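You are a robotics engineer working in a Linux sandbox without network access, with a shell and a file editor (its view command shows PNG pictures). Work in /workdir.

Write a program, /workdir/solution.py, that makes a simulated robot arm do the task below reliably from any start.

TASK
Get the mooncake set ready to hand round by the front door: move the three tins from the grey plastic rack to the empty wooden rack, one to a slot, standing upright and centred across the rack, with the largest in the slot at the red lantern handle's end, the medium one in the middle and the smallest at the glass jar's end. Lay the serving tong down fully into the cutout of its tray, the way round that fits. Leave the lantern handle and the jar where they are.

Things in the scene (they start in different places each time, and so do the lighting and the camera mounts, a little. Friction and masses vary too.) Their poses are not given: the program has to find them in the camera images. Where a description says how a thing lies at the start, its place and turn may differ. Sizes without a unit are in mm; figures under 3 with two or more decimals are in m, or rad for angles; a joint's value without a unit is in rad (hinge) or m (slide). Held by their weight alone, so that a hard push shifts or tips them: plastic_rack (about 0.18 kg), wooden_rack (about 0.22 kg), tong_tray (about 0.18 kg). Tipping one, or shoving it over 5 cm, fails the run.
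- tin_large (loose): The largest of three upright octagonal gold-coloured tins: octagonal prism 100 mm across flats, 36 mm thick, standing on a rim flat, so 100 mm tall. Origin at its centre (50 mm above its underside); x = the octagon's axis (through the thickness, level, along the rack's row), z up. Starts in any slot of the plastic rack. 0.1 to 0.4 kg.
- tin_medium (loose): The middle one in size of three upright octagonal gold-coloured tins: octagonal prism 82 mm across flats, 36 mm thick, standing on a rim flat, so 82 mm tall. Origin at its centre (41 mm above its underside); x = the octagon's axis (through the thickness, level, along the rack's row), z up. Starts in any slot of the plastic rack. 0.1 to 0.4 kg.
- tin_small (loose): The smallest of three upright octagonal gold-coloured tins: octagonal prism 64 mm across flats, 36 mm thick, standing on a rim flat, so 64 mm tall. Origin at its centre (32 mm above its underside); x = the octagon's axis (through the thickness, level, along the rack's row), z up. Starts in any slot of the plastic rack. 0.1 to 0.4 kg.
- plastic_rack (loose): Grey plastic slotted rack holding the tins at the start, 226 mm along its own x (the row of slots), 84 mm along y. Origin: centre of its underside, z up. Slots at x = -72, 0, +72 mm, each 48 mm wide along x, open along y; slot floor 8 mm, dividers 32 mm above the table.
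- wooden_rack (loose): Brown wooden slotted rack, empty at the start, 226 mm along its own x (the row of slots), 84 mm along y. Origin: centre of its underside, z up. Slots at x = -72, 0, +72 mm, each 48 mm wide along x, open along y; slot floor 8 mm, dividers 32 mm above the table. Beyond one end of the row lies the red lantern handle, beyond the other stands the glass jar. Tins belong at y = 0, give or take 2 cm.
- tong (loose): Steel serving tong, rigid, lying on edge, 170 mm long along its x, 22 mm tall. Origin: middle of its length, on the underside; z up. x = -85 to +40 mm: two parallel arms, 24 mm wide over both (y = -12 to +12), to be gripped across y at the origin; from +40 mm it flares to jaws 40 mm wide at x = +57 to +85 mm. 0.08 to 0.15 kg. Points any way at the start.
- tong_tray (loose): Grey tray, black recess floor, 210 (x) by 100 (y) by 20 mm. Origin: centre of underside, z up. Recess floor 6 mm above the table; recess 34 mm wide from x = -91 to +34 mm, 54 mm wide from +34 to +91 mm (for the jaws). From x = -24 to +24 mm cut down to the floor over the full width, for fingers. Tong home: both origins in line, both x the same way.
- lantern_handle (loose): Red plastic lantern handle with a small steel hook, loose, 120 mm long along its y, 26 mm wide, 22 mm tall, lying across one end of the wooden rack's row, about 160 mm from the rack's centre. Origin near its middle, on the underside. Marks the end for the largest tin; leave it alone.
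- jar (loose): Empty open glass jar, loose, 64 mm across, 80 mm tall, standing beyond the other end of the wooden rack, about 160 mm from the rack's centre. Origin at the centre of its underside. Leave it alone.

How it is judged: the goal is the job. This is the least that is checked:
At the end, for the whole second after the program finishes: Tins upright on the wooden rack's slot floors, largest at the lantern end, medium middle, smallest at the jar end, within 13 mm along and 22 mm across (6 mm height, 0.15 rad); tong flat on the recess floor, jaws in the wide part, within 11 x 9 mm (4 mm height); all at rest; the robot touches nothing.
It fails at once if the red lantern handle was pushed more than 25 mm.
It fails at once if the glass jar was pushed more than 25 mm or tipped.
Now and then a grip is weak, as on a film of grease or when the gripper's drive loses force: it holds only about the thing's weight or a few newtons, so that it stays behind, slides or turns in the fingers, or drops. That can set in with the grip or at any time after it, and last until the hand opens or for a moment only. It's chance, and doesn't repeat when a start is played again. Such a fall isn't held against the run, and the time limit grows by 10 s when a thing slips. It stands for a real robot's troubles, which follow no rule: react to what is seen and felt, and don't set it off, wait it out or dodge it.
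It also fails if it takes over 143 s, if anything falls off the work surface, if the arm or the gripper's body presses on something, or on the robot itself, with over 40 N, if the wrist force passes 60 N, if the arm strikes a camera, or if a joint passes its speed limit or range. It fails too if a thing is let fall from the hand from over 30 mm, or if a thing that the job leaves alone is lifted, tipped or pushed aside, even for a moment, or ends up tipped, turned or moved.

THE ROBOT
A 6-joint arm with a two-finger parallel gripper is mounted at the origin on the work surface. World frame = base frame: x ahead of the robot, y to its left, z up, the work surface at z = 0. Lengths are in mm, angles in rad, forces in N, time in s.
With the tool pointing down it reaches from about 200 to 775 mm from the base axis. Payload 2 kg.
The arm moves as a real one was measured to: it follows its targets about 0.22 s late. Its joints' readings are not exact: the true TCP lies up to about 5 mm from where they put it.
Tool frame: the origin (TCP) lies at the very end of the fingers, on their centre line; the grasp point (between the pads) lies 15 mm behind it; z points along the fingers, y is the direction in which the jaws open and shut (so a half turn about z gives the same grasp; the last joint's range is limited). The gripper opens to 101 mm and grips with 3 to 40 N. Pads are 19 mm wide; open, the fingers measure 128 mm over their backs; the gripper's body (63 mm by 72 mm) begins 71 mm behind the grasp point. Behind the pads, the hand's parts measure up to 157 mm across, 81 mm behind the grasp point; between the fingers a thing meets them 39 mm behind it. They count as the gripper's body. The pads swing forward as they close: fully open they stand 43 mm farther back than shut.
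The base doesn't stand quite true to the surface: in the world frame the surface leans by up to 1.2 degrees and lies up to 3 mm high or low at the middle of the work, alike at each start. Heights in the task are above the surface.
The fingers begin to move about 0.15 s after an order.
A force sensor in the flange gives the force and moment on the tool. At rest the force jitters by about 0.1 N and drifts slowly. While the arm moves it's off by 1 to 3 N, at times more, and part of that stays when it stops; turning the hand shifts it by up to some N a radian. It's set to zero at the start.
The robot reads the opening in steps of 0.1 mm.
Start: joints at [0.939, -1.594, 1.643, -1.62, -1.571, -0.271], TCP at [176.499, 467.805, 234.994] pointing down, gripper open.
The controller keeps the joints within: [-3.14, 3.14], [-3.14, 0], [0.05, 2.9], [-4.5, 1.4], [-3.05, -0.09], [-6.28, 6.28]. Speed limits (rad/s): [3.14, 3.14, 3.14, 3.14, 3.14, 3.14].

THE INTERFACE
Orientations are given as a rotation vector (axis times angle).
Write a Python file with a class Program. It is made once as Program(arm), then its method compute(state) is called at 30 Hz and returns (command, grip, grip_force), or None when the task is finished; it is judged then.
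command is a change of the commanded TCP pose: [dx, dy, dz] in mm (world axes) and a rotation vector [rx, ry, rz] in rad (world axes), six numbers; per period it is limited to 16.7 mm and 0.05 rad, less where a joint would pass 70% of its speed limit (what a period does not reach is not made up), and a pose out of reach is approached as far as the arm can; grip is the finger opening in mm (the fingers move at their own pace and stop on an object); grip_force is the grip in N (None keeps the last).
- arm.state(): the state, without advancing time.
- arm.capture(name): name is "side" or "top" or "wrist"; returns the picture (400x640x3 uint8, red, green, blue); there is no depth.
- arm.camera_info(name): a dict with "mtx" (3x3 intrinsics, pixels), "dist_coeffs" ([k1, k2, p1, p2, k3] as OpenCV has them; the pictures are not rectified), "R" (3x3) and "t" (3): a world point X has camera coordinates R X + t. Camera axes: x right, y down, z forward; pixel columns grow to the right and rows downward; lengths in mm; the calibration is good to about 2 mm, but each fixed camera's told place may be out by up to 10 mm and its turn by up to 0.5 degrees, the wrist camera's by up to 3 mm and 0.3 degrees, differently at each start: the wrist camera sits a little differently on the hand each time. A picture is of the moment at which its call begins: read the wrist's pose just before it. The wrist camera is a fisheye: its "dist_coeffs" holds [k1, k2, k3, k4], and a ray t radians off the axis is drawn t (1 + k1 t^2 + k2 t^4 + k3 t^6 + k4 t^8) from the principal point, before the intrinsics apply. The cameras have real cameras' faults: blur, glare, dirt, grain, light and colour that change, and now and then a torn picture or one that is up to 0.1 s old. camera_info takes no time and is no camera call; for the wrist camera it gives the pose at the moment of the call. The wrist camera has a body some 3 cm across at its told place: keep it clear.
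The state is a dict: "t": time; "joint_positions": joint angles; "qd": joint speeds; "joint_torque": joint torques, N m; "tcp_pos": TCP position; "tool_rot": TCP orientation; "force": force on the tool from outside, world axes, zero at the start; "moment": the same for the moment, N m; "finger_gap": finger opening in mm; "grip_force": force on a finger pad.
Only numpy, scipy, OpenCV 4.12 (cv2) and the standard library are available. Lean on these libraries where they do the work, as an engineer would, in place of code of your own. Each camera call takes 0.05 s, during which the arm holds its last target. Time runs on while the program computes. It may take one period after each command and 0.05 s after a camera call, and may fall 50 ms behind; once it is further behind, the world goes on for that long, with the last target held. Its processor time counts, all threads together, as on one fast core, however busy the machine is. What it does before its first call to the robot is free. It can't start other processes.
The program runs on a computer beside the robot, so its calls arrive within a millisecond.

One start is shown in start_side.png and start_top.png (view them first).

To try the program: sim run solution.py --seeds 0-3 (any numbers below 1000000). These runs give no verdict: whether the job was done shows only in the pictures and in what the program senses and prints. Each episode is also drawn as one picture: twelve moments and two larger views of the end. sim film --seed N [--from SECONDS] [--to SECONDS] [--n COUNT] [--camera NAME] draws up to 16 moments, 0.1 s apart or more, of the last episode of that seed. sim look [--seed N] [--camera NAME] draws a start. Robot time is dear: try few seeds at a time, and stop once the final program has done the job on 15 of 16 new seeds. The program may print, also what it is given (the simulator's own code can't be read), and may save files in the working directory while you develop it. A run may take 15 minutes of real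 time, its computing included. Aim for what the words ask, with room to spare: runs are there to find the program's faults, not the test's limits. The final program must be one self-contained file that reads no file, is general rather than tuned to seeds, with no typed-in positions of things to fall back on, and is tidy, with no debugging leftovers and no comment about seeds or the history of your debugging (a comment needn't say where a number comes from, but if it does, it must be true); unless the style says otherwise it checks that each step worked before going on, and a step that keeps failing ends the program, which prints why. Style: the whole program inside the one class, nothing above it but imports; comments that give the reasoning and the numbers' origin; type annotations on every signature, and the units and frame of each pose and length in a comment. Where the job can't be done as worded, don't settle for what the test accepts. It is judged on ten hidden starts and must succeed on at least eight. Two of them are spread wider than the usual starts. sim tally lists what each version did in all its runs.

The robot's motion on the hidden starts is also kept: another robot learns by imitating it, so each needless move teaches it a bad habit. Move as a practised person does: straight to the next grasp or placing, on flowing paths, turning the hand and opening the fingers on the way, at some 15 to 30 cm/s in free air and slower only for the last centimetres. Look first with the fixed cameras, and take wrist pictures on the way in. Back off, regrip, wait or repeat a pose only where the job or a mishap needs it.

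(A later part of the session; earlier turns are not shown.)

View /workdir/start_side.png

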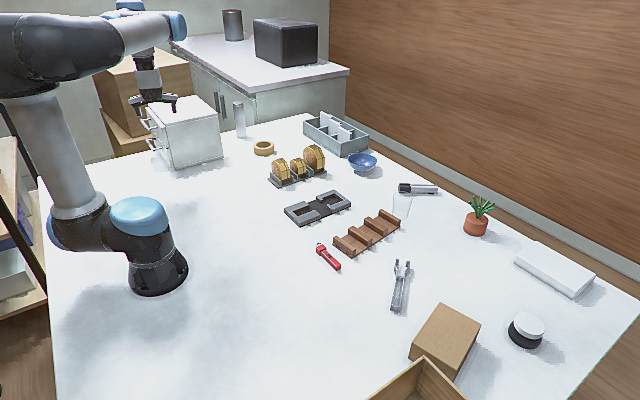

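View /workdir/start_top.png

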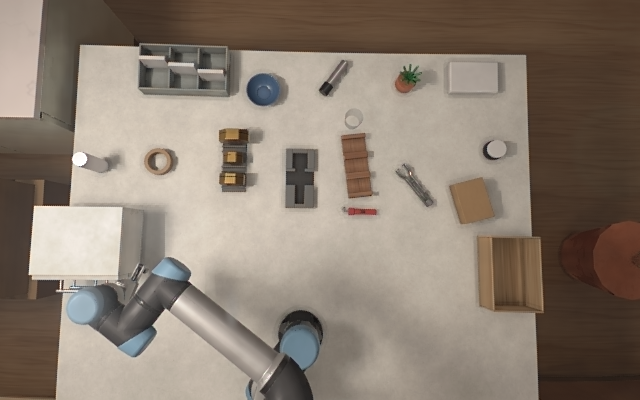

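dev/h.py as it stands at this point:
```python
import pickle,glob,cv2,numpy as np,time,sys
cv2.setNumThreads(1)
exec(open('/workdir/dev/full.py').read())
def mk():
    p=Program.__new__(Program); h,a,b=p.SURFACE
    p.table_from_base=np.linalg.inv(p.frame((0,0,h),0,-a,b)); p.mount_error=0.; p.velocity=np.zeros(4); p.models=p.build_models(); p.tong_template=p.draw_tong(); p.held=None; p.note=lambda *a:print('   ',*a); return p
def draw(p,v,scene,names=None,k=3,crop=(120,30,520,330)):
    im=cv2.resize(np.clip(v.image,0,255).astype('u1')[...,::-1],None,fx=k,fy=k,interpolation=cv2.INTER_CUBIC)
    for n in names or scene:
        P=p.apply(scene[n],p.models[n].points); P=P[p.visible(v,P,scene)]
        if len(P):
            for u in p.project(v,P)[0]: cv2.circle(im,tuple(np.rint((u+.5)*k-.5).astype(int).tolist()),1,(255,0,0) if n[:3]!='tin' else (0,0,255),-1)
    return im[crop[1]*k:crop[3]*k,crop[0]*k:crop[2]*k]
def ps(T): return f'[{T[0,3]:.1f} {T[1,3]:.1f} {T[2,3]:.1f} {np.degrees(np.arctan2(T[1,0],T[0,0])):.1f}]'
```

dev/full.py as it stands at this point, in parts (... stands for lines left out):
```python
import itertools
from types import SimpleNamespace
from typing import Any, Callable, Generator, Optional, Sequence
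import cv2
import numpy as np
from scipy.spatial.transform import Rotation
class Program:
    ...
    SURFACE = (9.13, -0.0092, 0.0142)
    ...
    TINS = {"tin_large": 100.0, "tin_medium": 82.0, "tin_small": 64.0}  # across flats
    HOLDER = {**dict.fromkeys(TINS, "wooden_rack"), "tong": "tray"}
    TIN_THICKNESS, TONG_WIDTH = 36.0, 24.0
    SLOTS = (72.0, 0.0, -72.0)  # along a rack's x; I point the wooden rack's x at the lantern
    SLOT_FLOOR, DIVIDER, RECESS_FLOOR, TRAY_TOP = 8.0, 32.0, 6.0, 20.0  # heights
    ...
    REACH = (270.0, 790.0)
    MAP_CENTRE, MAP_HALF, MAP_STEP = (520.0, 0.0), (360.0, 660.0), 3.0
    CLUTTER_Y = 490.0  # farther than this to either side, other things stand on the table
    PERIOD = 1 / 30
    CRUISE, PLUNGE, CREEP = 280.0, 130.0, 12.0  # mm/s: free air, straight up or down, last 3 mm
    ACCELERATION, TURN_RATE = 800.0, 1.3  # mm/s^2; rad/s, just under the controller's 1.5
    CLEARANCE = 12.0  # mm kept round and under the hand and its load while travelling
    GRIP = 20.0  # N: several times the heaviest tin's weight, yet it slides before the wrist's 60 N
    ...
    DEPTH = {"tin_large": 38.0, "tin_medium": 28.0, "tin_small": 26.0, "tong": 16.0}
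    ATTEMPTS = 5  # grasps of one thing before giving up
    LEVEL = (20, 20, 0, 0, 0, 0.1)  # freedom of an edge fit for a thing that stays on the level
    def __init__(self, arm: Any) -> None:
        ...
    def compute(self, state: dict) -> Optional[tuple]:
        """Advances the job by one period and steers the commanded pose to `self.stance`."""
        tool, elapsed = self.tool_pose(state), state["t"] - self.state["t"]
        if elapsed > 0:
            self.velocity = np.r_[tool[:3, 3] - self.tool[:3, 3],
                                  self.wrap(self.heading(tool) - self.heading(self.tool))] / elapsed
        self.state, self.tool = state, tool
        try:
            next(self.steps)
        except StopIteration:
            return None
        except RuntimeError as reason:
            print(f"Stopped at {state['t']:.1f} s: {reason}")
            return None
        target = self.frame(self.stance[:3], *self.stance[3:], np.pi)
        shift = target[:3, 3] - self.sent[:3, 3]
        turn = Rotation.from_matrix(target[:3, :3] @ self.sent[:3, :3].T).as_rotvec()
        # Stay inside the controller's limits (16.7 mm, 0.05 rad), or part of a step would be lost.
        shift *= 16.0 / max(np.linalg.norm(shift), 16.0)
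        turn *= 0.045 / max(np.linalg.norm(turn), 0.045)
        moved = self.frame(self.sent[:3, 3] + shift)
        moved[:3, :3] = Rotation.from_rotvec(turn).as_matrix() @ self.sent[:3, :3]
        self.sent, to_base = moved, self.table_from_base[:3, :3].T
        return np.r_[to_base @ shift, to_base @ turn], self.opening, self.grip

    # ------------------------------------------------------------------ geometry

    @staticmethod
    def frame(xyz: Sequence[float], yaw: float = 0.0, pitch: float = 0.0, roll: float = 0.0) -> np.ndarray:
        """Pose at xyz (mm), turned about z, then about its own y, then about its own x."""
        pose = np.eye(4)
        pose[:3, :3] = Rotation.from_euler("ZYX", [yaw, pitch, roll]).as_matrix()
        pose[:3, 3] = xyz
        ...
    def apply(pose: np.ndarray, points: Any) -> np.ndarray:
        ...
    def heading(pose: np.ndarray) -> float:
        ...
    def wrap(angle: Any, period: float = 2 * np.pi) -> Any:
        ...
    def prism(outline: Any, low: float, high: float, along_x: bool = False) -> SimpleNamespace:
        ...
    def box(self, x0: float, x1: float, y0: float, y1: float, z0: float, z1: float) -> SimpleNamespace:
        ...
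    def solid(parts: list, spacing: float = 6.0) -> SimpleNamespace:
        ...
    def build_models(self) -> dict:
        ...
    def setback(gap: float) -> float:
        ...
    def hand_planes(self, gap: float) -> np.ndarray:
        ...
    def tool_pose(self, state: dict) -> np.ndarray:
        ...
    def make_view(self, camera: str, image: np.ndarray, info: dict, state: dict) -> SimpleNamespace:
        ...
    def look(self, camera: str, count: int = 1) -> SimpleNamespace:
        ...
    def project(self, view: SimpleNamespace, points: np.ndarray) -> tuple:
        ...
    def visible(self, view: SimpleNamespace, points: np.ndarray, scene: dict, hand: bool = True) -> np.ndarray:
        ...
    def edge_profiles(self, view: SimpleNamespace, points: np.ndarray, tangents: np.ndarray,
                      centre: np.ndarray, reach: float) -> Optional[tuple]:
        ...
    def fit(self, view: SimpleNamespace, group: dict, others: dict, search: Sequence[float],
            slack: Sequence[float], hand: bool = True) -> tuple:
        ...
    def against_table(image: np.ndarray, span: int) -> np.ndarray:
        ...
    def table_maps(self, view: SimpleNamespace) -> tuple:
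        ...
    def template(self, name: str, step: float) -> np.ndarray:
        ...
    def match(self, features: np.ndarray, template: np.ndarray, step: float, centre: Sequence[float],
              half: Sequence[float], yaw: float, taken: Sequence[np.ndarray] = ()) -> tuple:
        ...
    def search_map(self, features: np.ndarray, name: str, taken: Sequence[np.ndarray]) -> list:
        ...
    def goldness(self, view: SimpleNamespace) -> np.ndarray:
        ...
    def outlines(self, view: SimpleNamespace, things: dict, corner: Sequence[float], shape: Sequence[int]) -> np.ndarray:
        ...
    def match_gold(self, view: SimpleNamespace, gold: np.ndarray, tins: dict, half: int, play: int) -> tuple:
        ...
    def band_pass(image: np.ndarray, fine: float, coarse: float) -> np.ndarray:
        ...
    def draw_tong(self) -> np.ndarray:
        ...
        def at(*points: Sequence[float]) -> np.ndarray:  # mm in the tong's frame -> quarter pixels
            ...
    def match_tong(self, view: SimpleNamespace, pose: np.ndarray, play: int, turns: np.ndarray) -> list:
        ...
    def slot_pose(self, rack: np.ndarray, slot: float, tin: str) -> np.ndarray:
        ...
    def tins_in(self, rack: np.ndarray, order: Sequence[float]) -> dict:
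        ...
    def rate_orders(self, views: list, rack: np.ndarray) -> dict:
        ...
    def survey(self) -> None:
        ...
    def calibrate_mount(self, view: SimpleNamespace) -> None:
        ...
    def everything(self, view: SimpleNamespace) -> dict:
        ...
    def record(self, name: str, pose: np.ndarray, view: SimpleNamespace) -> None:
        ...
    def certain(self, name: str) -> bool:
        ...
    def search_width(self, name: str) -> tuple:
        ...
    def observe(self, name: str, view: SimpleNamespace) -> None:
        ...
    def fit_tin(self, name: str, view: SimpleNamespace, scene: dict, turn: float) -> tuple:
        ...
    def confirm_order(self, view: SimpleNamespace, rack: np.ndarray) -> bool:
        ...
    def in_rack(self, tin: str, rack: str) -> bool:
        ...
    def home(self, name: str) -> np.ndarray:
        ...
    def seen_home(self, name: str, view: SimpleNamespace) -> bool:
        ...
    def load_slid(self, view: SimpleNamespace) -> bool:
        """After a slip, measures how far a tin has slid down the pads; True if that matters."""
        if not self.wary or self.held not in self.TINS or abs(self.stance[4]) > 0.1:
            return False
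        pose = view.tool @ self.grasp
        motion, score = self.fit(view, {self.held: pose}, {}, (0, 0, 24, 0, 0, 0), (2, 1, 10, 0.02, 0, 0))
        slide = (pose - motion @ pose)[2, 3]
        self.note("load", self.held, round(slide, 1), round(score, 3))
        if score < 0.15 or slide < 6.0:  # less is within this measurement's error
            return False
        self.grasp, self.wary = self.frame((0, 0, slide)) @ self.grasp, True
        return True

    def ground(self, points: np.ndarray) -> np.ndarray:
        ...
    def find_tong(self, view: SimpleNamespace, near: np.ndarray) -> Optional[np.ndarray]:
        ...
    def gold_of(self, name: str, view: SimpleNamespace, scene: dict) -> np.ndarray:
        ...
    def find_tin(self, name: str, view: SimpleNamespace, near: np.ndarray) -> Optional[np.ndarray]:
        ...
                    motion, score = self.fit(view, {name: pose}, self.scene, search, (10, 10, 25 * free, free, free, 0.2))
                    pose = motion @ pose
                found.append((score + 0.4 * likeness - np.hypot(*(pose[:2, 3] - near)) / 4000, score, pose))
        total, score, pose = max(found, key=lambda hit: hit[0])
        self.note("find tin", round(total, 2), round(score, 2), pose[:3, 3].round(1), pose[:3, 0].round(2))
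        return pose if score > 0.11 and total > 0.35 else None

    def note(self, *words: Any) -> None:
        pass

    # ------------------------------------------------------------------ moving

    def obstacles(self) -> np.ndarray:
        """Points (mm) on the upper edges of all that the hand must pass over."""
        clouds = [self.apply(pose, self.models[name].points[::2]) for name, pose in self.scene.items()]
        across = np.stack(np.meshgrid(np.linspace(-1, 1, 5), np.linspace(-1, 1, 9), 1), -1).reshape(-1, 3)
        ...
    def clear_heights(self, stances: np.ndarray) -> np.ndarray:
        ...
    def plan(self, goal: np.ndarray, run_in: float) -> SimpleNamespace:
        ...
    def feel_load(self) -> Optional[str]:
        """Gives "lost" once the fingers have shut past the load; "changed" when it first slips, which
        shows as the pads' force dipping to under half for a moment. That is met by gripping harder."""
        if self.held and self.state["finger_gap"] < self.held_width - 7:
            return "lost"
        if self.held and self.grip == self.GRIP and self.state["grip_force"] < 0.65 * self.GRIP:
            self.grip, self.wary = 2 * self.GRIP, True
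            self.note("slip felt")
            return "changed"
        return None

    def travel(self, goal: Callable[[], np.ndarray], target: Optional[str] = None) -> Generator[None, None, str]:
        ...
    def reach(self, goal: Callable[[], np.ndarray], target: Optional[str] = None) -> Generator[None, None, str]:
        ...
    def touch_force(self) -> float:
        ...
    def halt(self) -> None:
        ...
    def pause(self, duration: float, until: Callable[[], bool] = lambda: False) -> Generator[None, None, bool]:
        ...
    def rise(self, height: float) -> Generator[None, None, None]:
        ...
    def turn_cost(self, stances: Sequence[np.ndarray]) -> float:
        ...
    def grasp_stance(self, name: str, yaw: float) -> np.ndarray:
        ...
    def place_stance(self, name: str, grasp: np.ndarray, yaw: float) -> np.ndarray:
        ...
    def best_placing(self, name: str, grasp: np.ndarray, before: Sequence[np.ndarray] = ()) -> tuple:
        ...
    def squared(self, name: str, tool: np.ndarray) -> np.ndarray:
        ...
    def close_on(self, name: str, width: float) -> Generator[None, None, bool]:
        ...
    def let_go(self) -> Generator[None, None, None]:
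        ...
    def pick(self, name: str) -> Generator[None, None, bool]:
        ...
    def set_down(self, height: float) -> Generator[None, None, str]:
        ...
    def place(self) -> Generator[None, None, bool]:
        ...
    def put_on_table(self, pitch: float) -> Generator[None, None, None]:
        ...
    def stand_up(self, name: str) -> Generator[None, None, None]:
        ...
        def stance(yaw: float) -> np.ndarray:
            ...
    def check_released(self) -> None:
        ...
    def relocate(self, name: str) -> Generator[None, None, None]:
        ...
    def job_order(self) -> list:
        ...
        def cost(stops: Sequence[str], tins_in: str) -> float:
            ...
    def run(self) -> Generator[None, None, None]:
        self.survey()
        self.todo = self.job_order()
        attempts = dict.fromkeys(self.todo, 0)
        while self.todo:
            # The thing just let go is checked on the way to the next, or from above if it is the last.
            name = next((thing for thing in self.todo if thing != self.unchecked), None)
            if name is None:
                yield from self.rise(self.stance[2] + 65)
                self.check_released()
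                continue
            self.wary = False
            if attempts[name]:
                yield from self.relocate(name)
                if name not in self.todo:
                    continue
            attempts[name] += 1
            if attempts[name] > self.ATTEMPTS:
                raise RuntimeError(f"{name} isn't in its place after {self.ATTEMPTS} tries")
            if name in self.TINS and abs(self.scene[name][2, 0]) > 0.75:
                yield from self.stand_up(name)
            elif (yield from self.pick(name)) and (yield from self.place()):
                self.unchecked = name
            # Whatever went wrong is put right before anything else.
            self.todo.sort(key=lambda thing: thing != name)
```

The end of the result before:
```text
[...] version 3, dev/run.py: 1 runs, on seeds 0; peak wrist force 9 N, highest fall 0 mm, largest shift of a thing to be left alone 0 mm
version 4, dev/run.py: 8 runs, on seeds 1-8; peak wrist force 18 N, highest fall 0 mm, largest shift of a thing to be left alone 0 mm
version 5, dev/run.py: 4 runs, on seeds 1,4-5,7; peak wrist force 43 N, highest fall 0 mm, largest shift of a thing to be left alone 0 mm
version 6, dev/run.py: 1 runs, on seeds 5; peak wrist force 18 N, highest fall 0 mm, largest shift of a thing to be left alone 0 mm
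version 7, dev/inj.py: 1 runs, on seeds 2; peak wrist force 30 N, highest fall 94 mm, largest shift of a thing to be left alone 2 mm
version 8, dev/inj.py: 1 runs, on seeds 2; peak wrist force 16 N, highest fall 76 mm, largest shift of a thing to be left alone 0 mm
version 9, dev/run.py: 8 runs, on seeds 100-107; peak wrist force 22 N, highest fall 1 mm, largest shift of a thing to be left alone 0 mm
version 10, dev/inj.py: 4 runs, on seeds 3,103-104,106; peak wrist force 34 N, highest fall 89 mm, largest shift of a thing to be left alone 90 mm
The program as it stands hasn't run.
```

```bash
cd /workdir; ls -t pics | head -20; ls -t data | head
```

View /workdir/pics/film_31_3.png

```text
film_31_106.png
film_31_104.png
film_31_103.png
film_31_3.png
film_27_107.png
film_27_106.png
film_27_105.png
film_27_104.png
film_27_103.png
film_27_102.png
film_27_101.png
film_27_100.png
film_19_2.png
part_0_2.png
film_18_2.png
film_17_5.png
film_16_7.png
film_16_5.png
film_16_4.png
film_16_1.png
r_220009.22.pkl
r_220004.24.pkl
r_219988.12.pkl
r_219964.46.pkl
r_219797.29.pkl
r_219786.13.pkl
r_219785.68.pkl
r_219783.97.pkl
r_219748.79.pkl
r_219735.67.pkl
```

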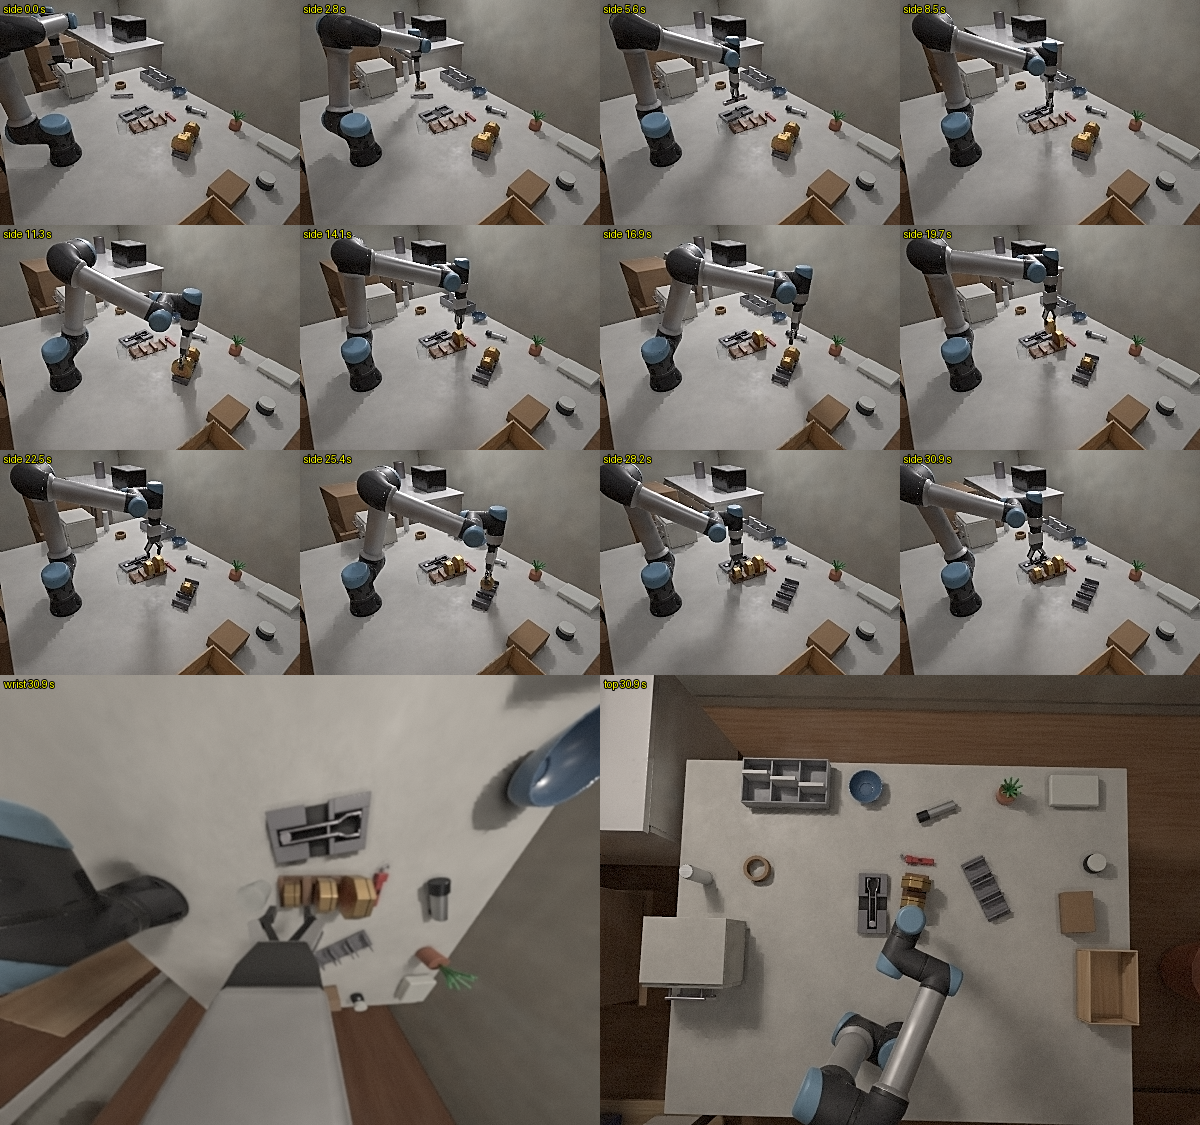

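```bash
cd /workdir; python3 -c "
import cv2,numpy as np
ims=[cv2.imread(f'pics/film_31_{s}.png') for s in (103,104,106)]
cv2.imwrite('m.png',np.vstack([np.hstack([cv2.resize(i[:225,:300],(600,450)),i[675:]]) for i in ims]))"
```

View /workdir/m.png

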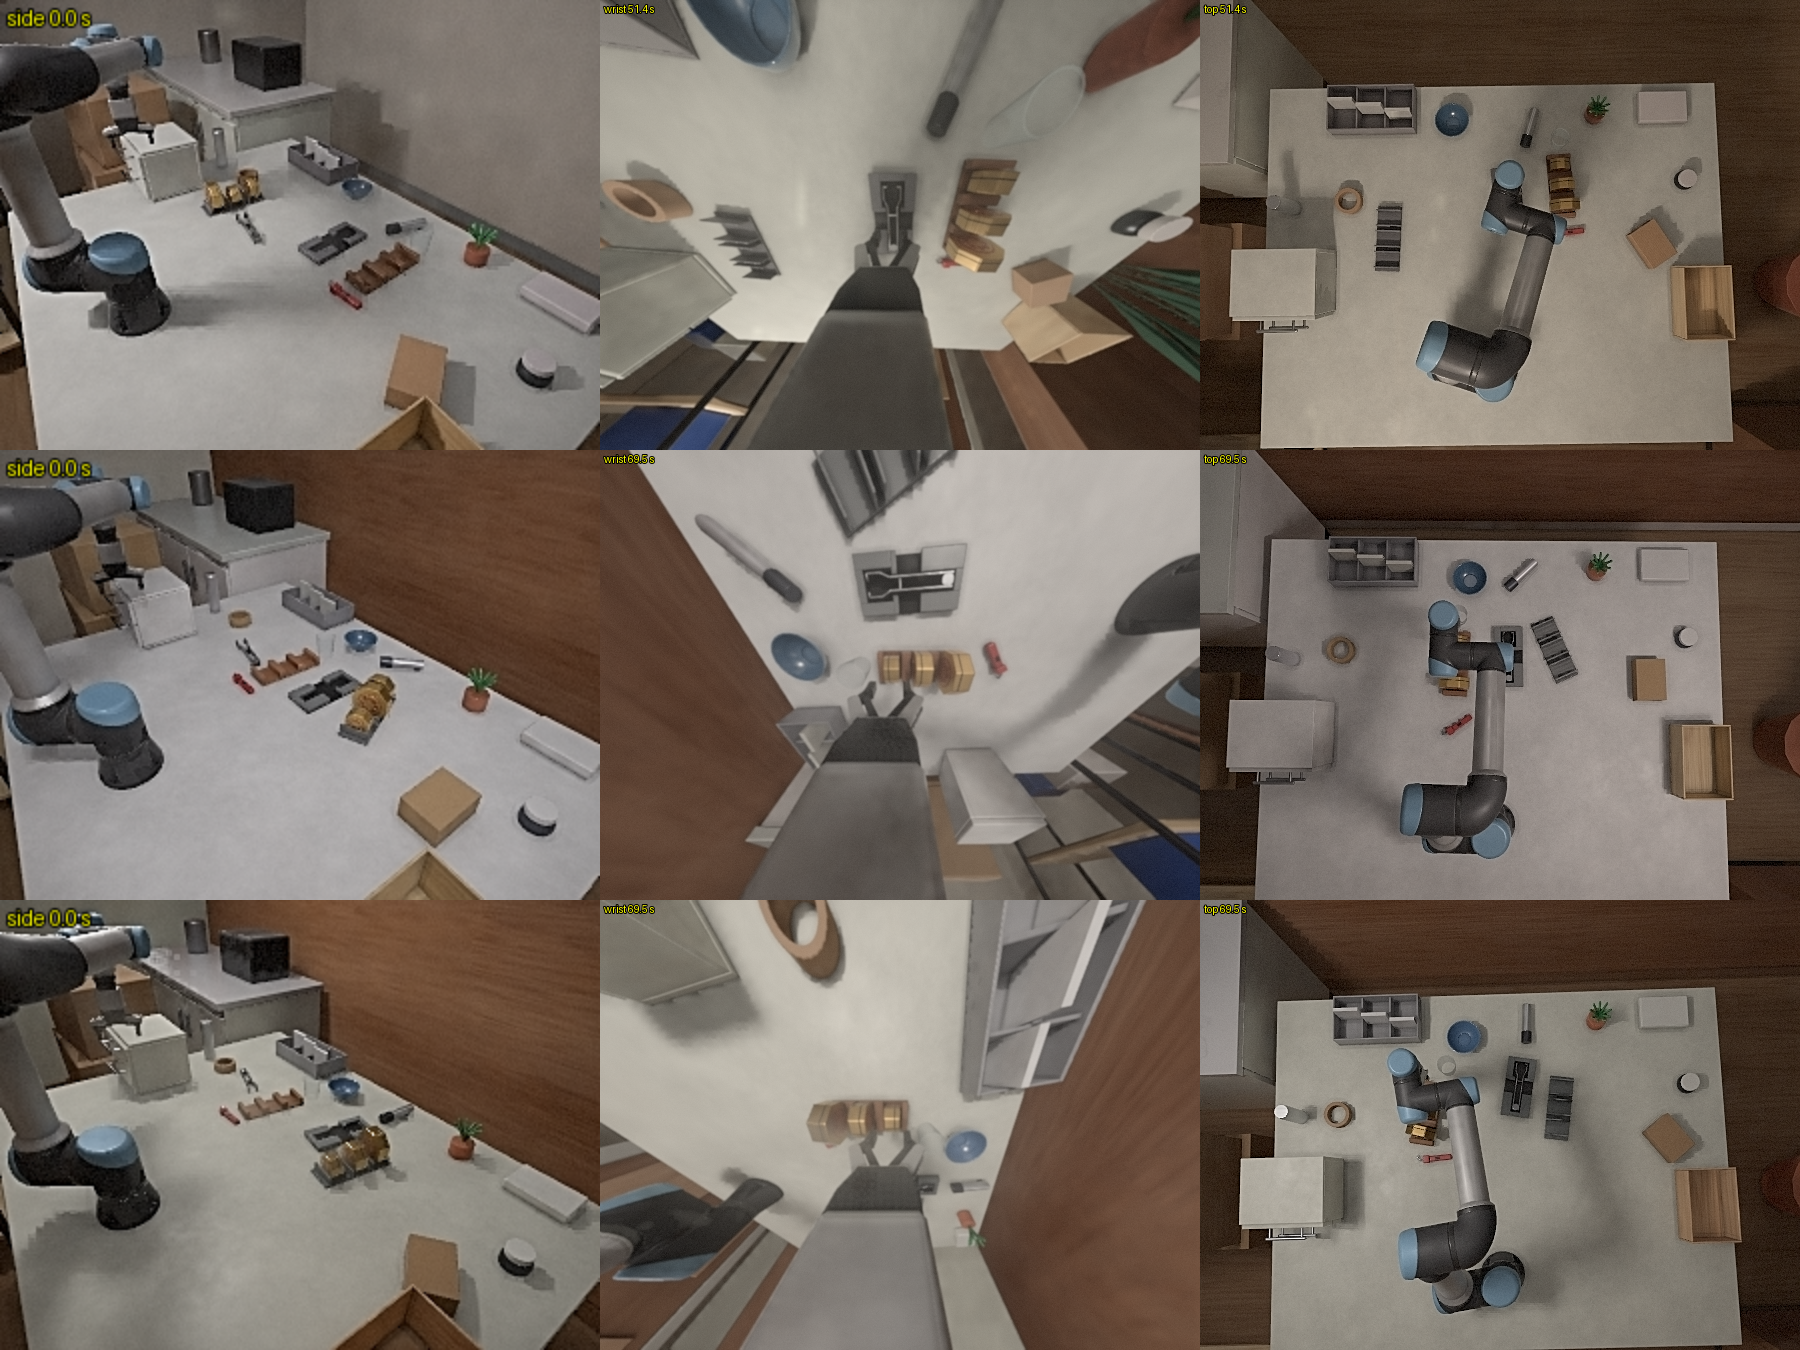

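```bash
cd /workdir; python3 - <<'P'
import pickle,glob
for f in ['220009.22','220004.24','219988.12','219964.46']:
    d=pickle.load(open(f'data/r_{f}.pkl','rb'))
    print(f,d['L'][-1][0]['t'])
    for t,w in d['N']:
        if w[0] not in ('rec','load','tong','order','arrived'): print('  ',round(t,1),*w)
P
sim film --seed 104 --from 8 --to 38 --n 16 --camera top
```

```text
220009.22 68.0083
   4.2 gripped tong 23.220000000000002 19.188244342803955
   9.0 set down tong touched -0.8
   9.7 placed tong [-1.  0.] 0.59
   12.7 gripped tin_large 35.64 22.02606540173292
   14.8 slip felt
   14.8 replan
   15.1 set down tin_large lost 115.4
   16.6 find tin 0.64 0.27 [448.4  49.8  18. ] [ 0. -0. -1.]
   21.2 stand arrived [ 4.5723e+02  6.7960e+01 -1.5970e+01  1.1800e+00  2.5000e-01] [ 4.5723e+02  6.7960e+01 -1.5970e+01  1.1800e+00  2.5000e-01] [47. 43. 39. 35. 31. 32. 36. 40. 44.]
   21.6 gripped tin_large 89.505 18.844734092708677
   27.3 on table touched [378.1  37.9  77.4   3.2  -1.3] -0.1
   31.5 find tin 0.68 0.27 [416.3  12.   50. ] [ 0.99  0.1  -0.  ]
   36.6 gripped tin_large 35.64 20.068301260471344
   38.2 replan
   41.5 set down tin_large touched 0.4
   42.2 placed tin_large [1.6 1. ] 0.171
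   45.7 gripped tin_medium 35.91 19.247800078326236
   47.6 slip felt
   47.6 replan
   47.9 set down tin_medium lost 79.0
   49.4 slot 0.09 0.44
   49.4 find tin 0.63 0.24 [535.9  98.6  41. ] [-0.39  0.92  0.  ]
   49.4 placed tin_large [0.4 0.2] 0.253
   53.6 gripped tin_medium 35.64 21.47990869358182
   57.6 set down tin_medium touched 5.1
   58.3 placed tin_medium [ 0.3 -0.4] 0.171
   61.7 gripped tin_small 35.64 20.27640852407785
   62.0 slip felt
   62.0 replan
   66.8 set down tin_small touched 2.4
   68.0 placed tin_small [ 0.1 -2.6] 0.205
220004.24 68.05
   4.2 gripped tong 23.220000000000002 18.945443630218506
   7.9 set down tong touched -0.5
   8.6 placed tong [2. 0.] 0.448
   11.3 gripped tin_large 35.64 20.0862371083349
   13.4 slip felt
   13.4 replan
   13.7 set down tin_large lost 79.7
   15.1 slot 0.13 0.22
   15.1 find tin 0.44 0.11 [553.  102.4  82. ] [0.08 1.   0.  ]
   18.9 slot 0.16 0.13
   18.9 find tin 0.6 0.26 [380.5 160.1  10.8] [0.25 0.17 0.95]
   24.6 stand touched [ 3.7054e+02  1.5198e+02 -7.4300e+00 -2.8100e+00 -5.0000e-02] [ 3.7054e+02  1.5198e+02 -1.5730e+01 -2.8100e+00 -5.0000e-02] [136. 147. 109.  62.  83. 124. 138. 114. 132.]
   27.6 find tin 0.6 0.19 [387.3 160.7  18. ] [ 0.  0. -1.]
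   32.1 stand arrived [ 3.6972e+02  1.5361e+02 -1.5970e+01 -2.8000e+00  2.5000e-01] [ 3.6972e+02  1.5361e+02 -1.5970e+01 -2.8000e+00  2.5000e-01] [177.  74.  70.  56.  52.  66.  70.  74.  77.]
   32.4 gripped tin_large 92.205 17.58641192878713
   37.9 on table touched [239.3 163.7  77.4  -2.5  -1.3] -3.1
   42.1 find tin 0.6 0.21 [260.3 198.8  50. ] [ 0.84  0.54 -0.  ]
   47.3 gripped tin_large 35.64 18.64072120981291
   51.9 set down tin_large touched -0.3
   52.6 placed tin_large [-0.1 -0.8] 0.238
   55.7 gripped tin_medium 35.505 21.51481787872399
   57.6 slip felt
   57.6 replan
   57.9 set down tin_medium lost 50.4
   59.7 slot 0.21 0.83
   59.7 placed tin_medium [-0.4  4.9] 0.213
   59.7 placed tin_large [-0.2 -0.7] 0.14
   63.2 gripped tin_small 35.64 20.304560610093176
   66.8 set down tin_small touched -0.1
   68.0 placed tin_small [-0.1 -0.2] 0.22
219988.12 49.9333
   3.7 gripped tin_large 36.045 18.944630528285415
   5.8 slip felt
   5.8 replan
   6.1 set down tin_large lost 101.5
   7.5 find tin 0.63 0.26 [494.9 -92.8  70. ] [ 1.   -0.06  0.  ]
   11.8 gripped tin_large 35.64 19.33121468871832
   15.9 set down tin_large touched 0.2
   16.7 placed tin_large [0.4 0.2] 0.25
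   20.5 gripped tin_medium 35.64 21.287474566925084
   22.4 slip felt
   22.4 replan
   22.6 set down tin_medium lost 76.4
   24.1 find tin 0.65 0.23 [582.   57.4  41. ] [ 0.99  0.11 -0.  ]
   28.0 gripped tin_medium 35.64 20.381117463111877
   32.3 set down tin_medium touched 5.5
   33.1 placed tin_medium [-0.2  0.2] 0.261
   37.0 gripped tin_small 35.775 19.74474024027586
   41.2 set down tin_small touched -0.4
   42.0 placed tin_small [ 0.5 -0.4] 0.193
   45.4 gripped tong 23.220000000000002 18.272015154361725
   48.7 set down tong touched -0.1
   49.9 placed tong [-1.  2.] 0.359
219964.46 29.4667
   4.1 gripped tong 23.220000000000002 18.4865865111351
   7.1 set down tong touched -0.7
   7.9 placed tong [ 1. -1.] 0.314
   11.0 gripped tin_large 35.775 20.043647037819028
   13.2 slip felt
   13.2 replan
   13.4 set down tin_large lost 56.6
   15.2 slot 0.2 0.85
   15.2 placed tin_large [0.2 0.2] 0.21
   18.0 gripped tin_medium 35.505 21.759470868855715
   19.9 slip felt
   19.9 replan
   20.2 set down tin_medium lost 83.5
   21.8 slot 0.18 0.83
   21.8 placed tin_medium [2.3 3.3] 0.182
   21.8 placed tin_large [ 0.2 -0.4] 0.24
   24.8 gripped tin_small 35.505 21.3963121175766
   28.2 set down tin_small touched -0.5
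   29.5 placed tin_small [-0.3 -1.6] 0.225
picture: /workdir/pics/part_1_104.png
```

View /workdir/pics/part_1_104.png

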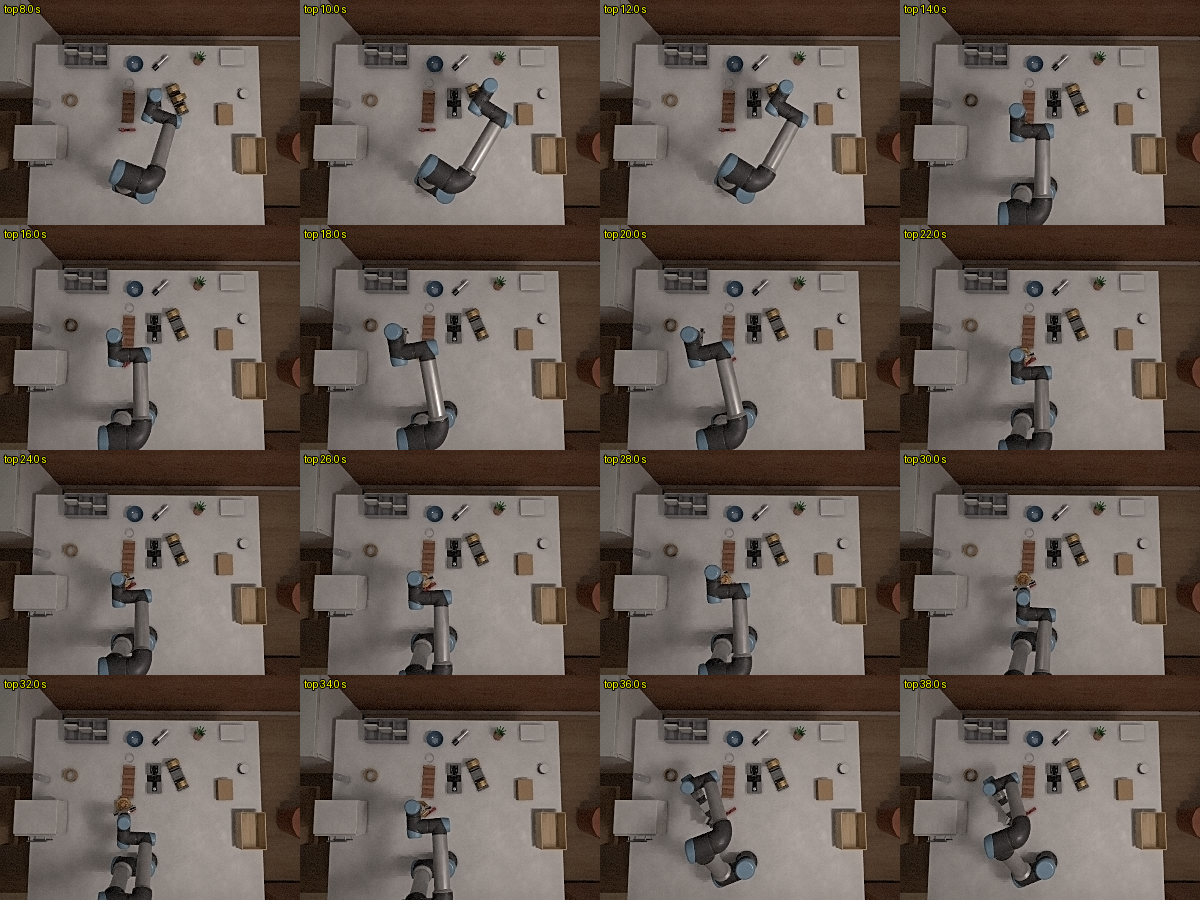

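```bash
cd /workdir; python3 - <<'P'
import re
s=open('dev/full.py').read()
def rep(a,b):
    global s
    assert s.count(a)==1,(s.count(a),a)
    s=s.replace(a,b)
rep('''    def note(self, *words: Any) -> None:
        pass

''','')
rep('''            self.note("slip felt")\n''','''            self.report(f"{self.held} slipped; gripping harder")\n''')
s=re.sub(r'^ *self\.note\(.*\n','',s,flags=re.M)
rep('''        except StopIteration:
            return None
        except RuntimeError as reason:
            print(f"Stopped at {state['t']:.1f} s: {reason}")
''','''        except StopIteration:
            self.report("done; the tins and the tong were each seen in their place")
            return None
        except RuntimeError as reason:
            self.report(f"stopped, because {reason}")
''')
rep('''    # ------------------------------------------------------------------ geometry
''','''    def report(self, event: str) -> None:
        print(f"{self.state['t']:.1f} s: {event}")

    # ------------------------------------------------------------------ geometry
''')
rep('''            if attempts[name]:
                yield''','''            if attempts[name]:
                self.report(f"{name} isn't known to be in its place; looking for it")
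                yield''')
rep('self.grasp, self.wary = self.frame((0, 0, slide)) @ self.grasp, True','self.grasp = self.frame((0, 0, slide)) @ self.grasp')
open('solution.py','w').write(s)
P
awk 'length>120{print NR": "$0}' solution.py; python3 -m pyflakes solution.py; which black ruff flake8
```

```text
179:         tong = [box(-85, 40, -12, 12, 0, 22), self.prism([(40, -12), (57, -20), (85, -20), (85, 20), (57, 20), (40, 12)], 0, 22)]
203:                       self.prism([(s * (y + 31), tip - 45), (s * y, tip - 30), (0, -92), (s * 42, -112)], -16, 16, True)]
331:                 change = change + 1.5 * np.linalg.solve(lead @ effect + stiffness, lead @ ((pull * offset).sum(1) / mass))
432:     def outlines(self, view: SimpleNamespace, things: dict, corner: Sequence[float], shape: Sequence[int]) -> np.ndarray:
470:             cv2.polylines(image, [at((-82, 11 * s), (39, 11 * s), (57, 19 * s), (82, 19 * s)) for s in (-1, 1)], False, rim, 10)
486:         red, green, blue = cv2.split(np.log(np.maximum(cv2.remap(view.image, fine[..., 0], fine[..., 1], cv2.INTER_CUBIC), 0) + 10))
488:         for layer, span in ((self.band_pass((red + green + blue) / 3, 1.0, 3.0), 6), (self.band_pass(blue - green, 1.5, 6.0), 10)):
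499:                     best[flip] = score, pose @ self.frame((0, 0, 0), turn) @ self.frame((i - play, j - play, 0), np.pi * flip)
534:                 self.scene.update(self.tins_in(self.scene["plastic_rack"], max(self.order_votes, key=self.order_votes.get)))
544:         self.models["fingers"] = self.solid([self.box(-8, 8, s * y, s * (y + 12.5), tip - 28, tip) for s in (-1, 1)], 2.5)
562:         support = (np.linalg.norm(places[:, None] - places, axis=2) < 1.5 * np.hypot(doubts[:, None], doubts)) / doubts ** 2
628:         motion, score = self.fit(view, {name: pose}, scene, (4, 5 if plain else 14, 0, 0, 0, turn), (10, 5, 0, 0, 0, turn))
706:             rest = self.frame((*pose[:2, 3], heights.max()), self.heading(pose), -np.arctan(slopes.flat[heights.argmax()]))
753:                     motion, score = self.fit(view, {name: pose}, self.scene, search, (10, 10, 25 * free, free, free, 0.2))
778:         boxes = [(10, y + 14, -tip - 38, -tip), (16, y + 29, -100, -tip - 38), (36, 40, -160, -80), (45, 45, -240, -160),
790:             below = (abs(along - middle[:, None]) < reach[:, None] + self.CLEARANCE) & (across < half_y + self.CLEARANCE)
818:         stances, share, steps = stances[np.r_[True, steps > 1e-3]], share[np.r_[True, steps > 1e-3]], steps[steps > 1e-3]
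888:                 limit = min(limit, np.sqrt(self.ACCELERATION * (path.gate - gone)), (path.gate - gone) / self.PERIOD / 2)
945:         return abs(np.diff(route[:, 3])).sum() + 20 * (abs(joint) > 5.7).sum() + 7 * (camera_y > self.CLUTTER_Y + 35).sum()
956:         return np.r_[top[:2], top[2] - self.DEPTH[name] - self.setback(width), yaw + self.wrap(heading - yaw, np.pi), 0.0]
1023:             if self.state["force"][2] - np.median(forces) > self.touch_force() or mishap and self.tool[2, 3] < height + 1:
1053:         bearing, radius = [a.ravel() for a in np.meshgrid(np.linspace(-0.8, 0.8, 17), np.arange(290.0, 381 if pitch else 680, 30))]
1054:         lowest = self.apply(self.frame((0, 0, 0), 0, pitch, np.pi) @ self.grasp, self.models[self.held].corners)[:, 2].min()
1056:         spots = np.c_[radius * np.cos(bearing), radius * np.sin(bearing), np.full(len(yaw), 3 - lowest), yaw, np.full(len(yaw), pitch)]
1075:         lean, twist, aside, width = (0.25, np.pi / 8, 31.0, 93.0) if name == "tin_large" else (0.44, 0.0, 0.0, self.TINS[name])
1085:             return np.r_[point + self.frame((0, 0, 0), yaw, slope + lean)[:3, 2] * -(12 + self.setback(width)), yaw, slope + lean]
which: no black in (/usr/local/sbin:/usr/local/bin:/usr/sbin:/usr/bin:/sbin:/bin)
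which: no ruff in (/usr/local/sbin:/usr/local/bin:/usr/sbin:/usr/bin:/sbin:/bin)
which: no flake8 in (/usr/local/sbin:/usr/local/bin:/usr/sbin:/usr/bin:/sbin:/bin)
```

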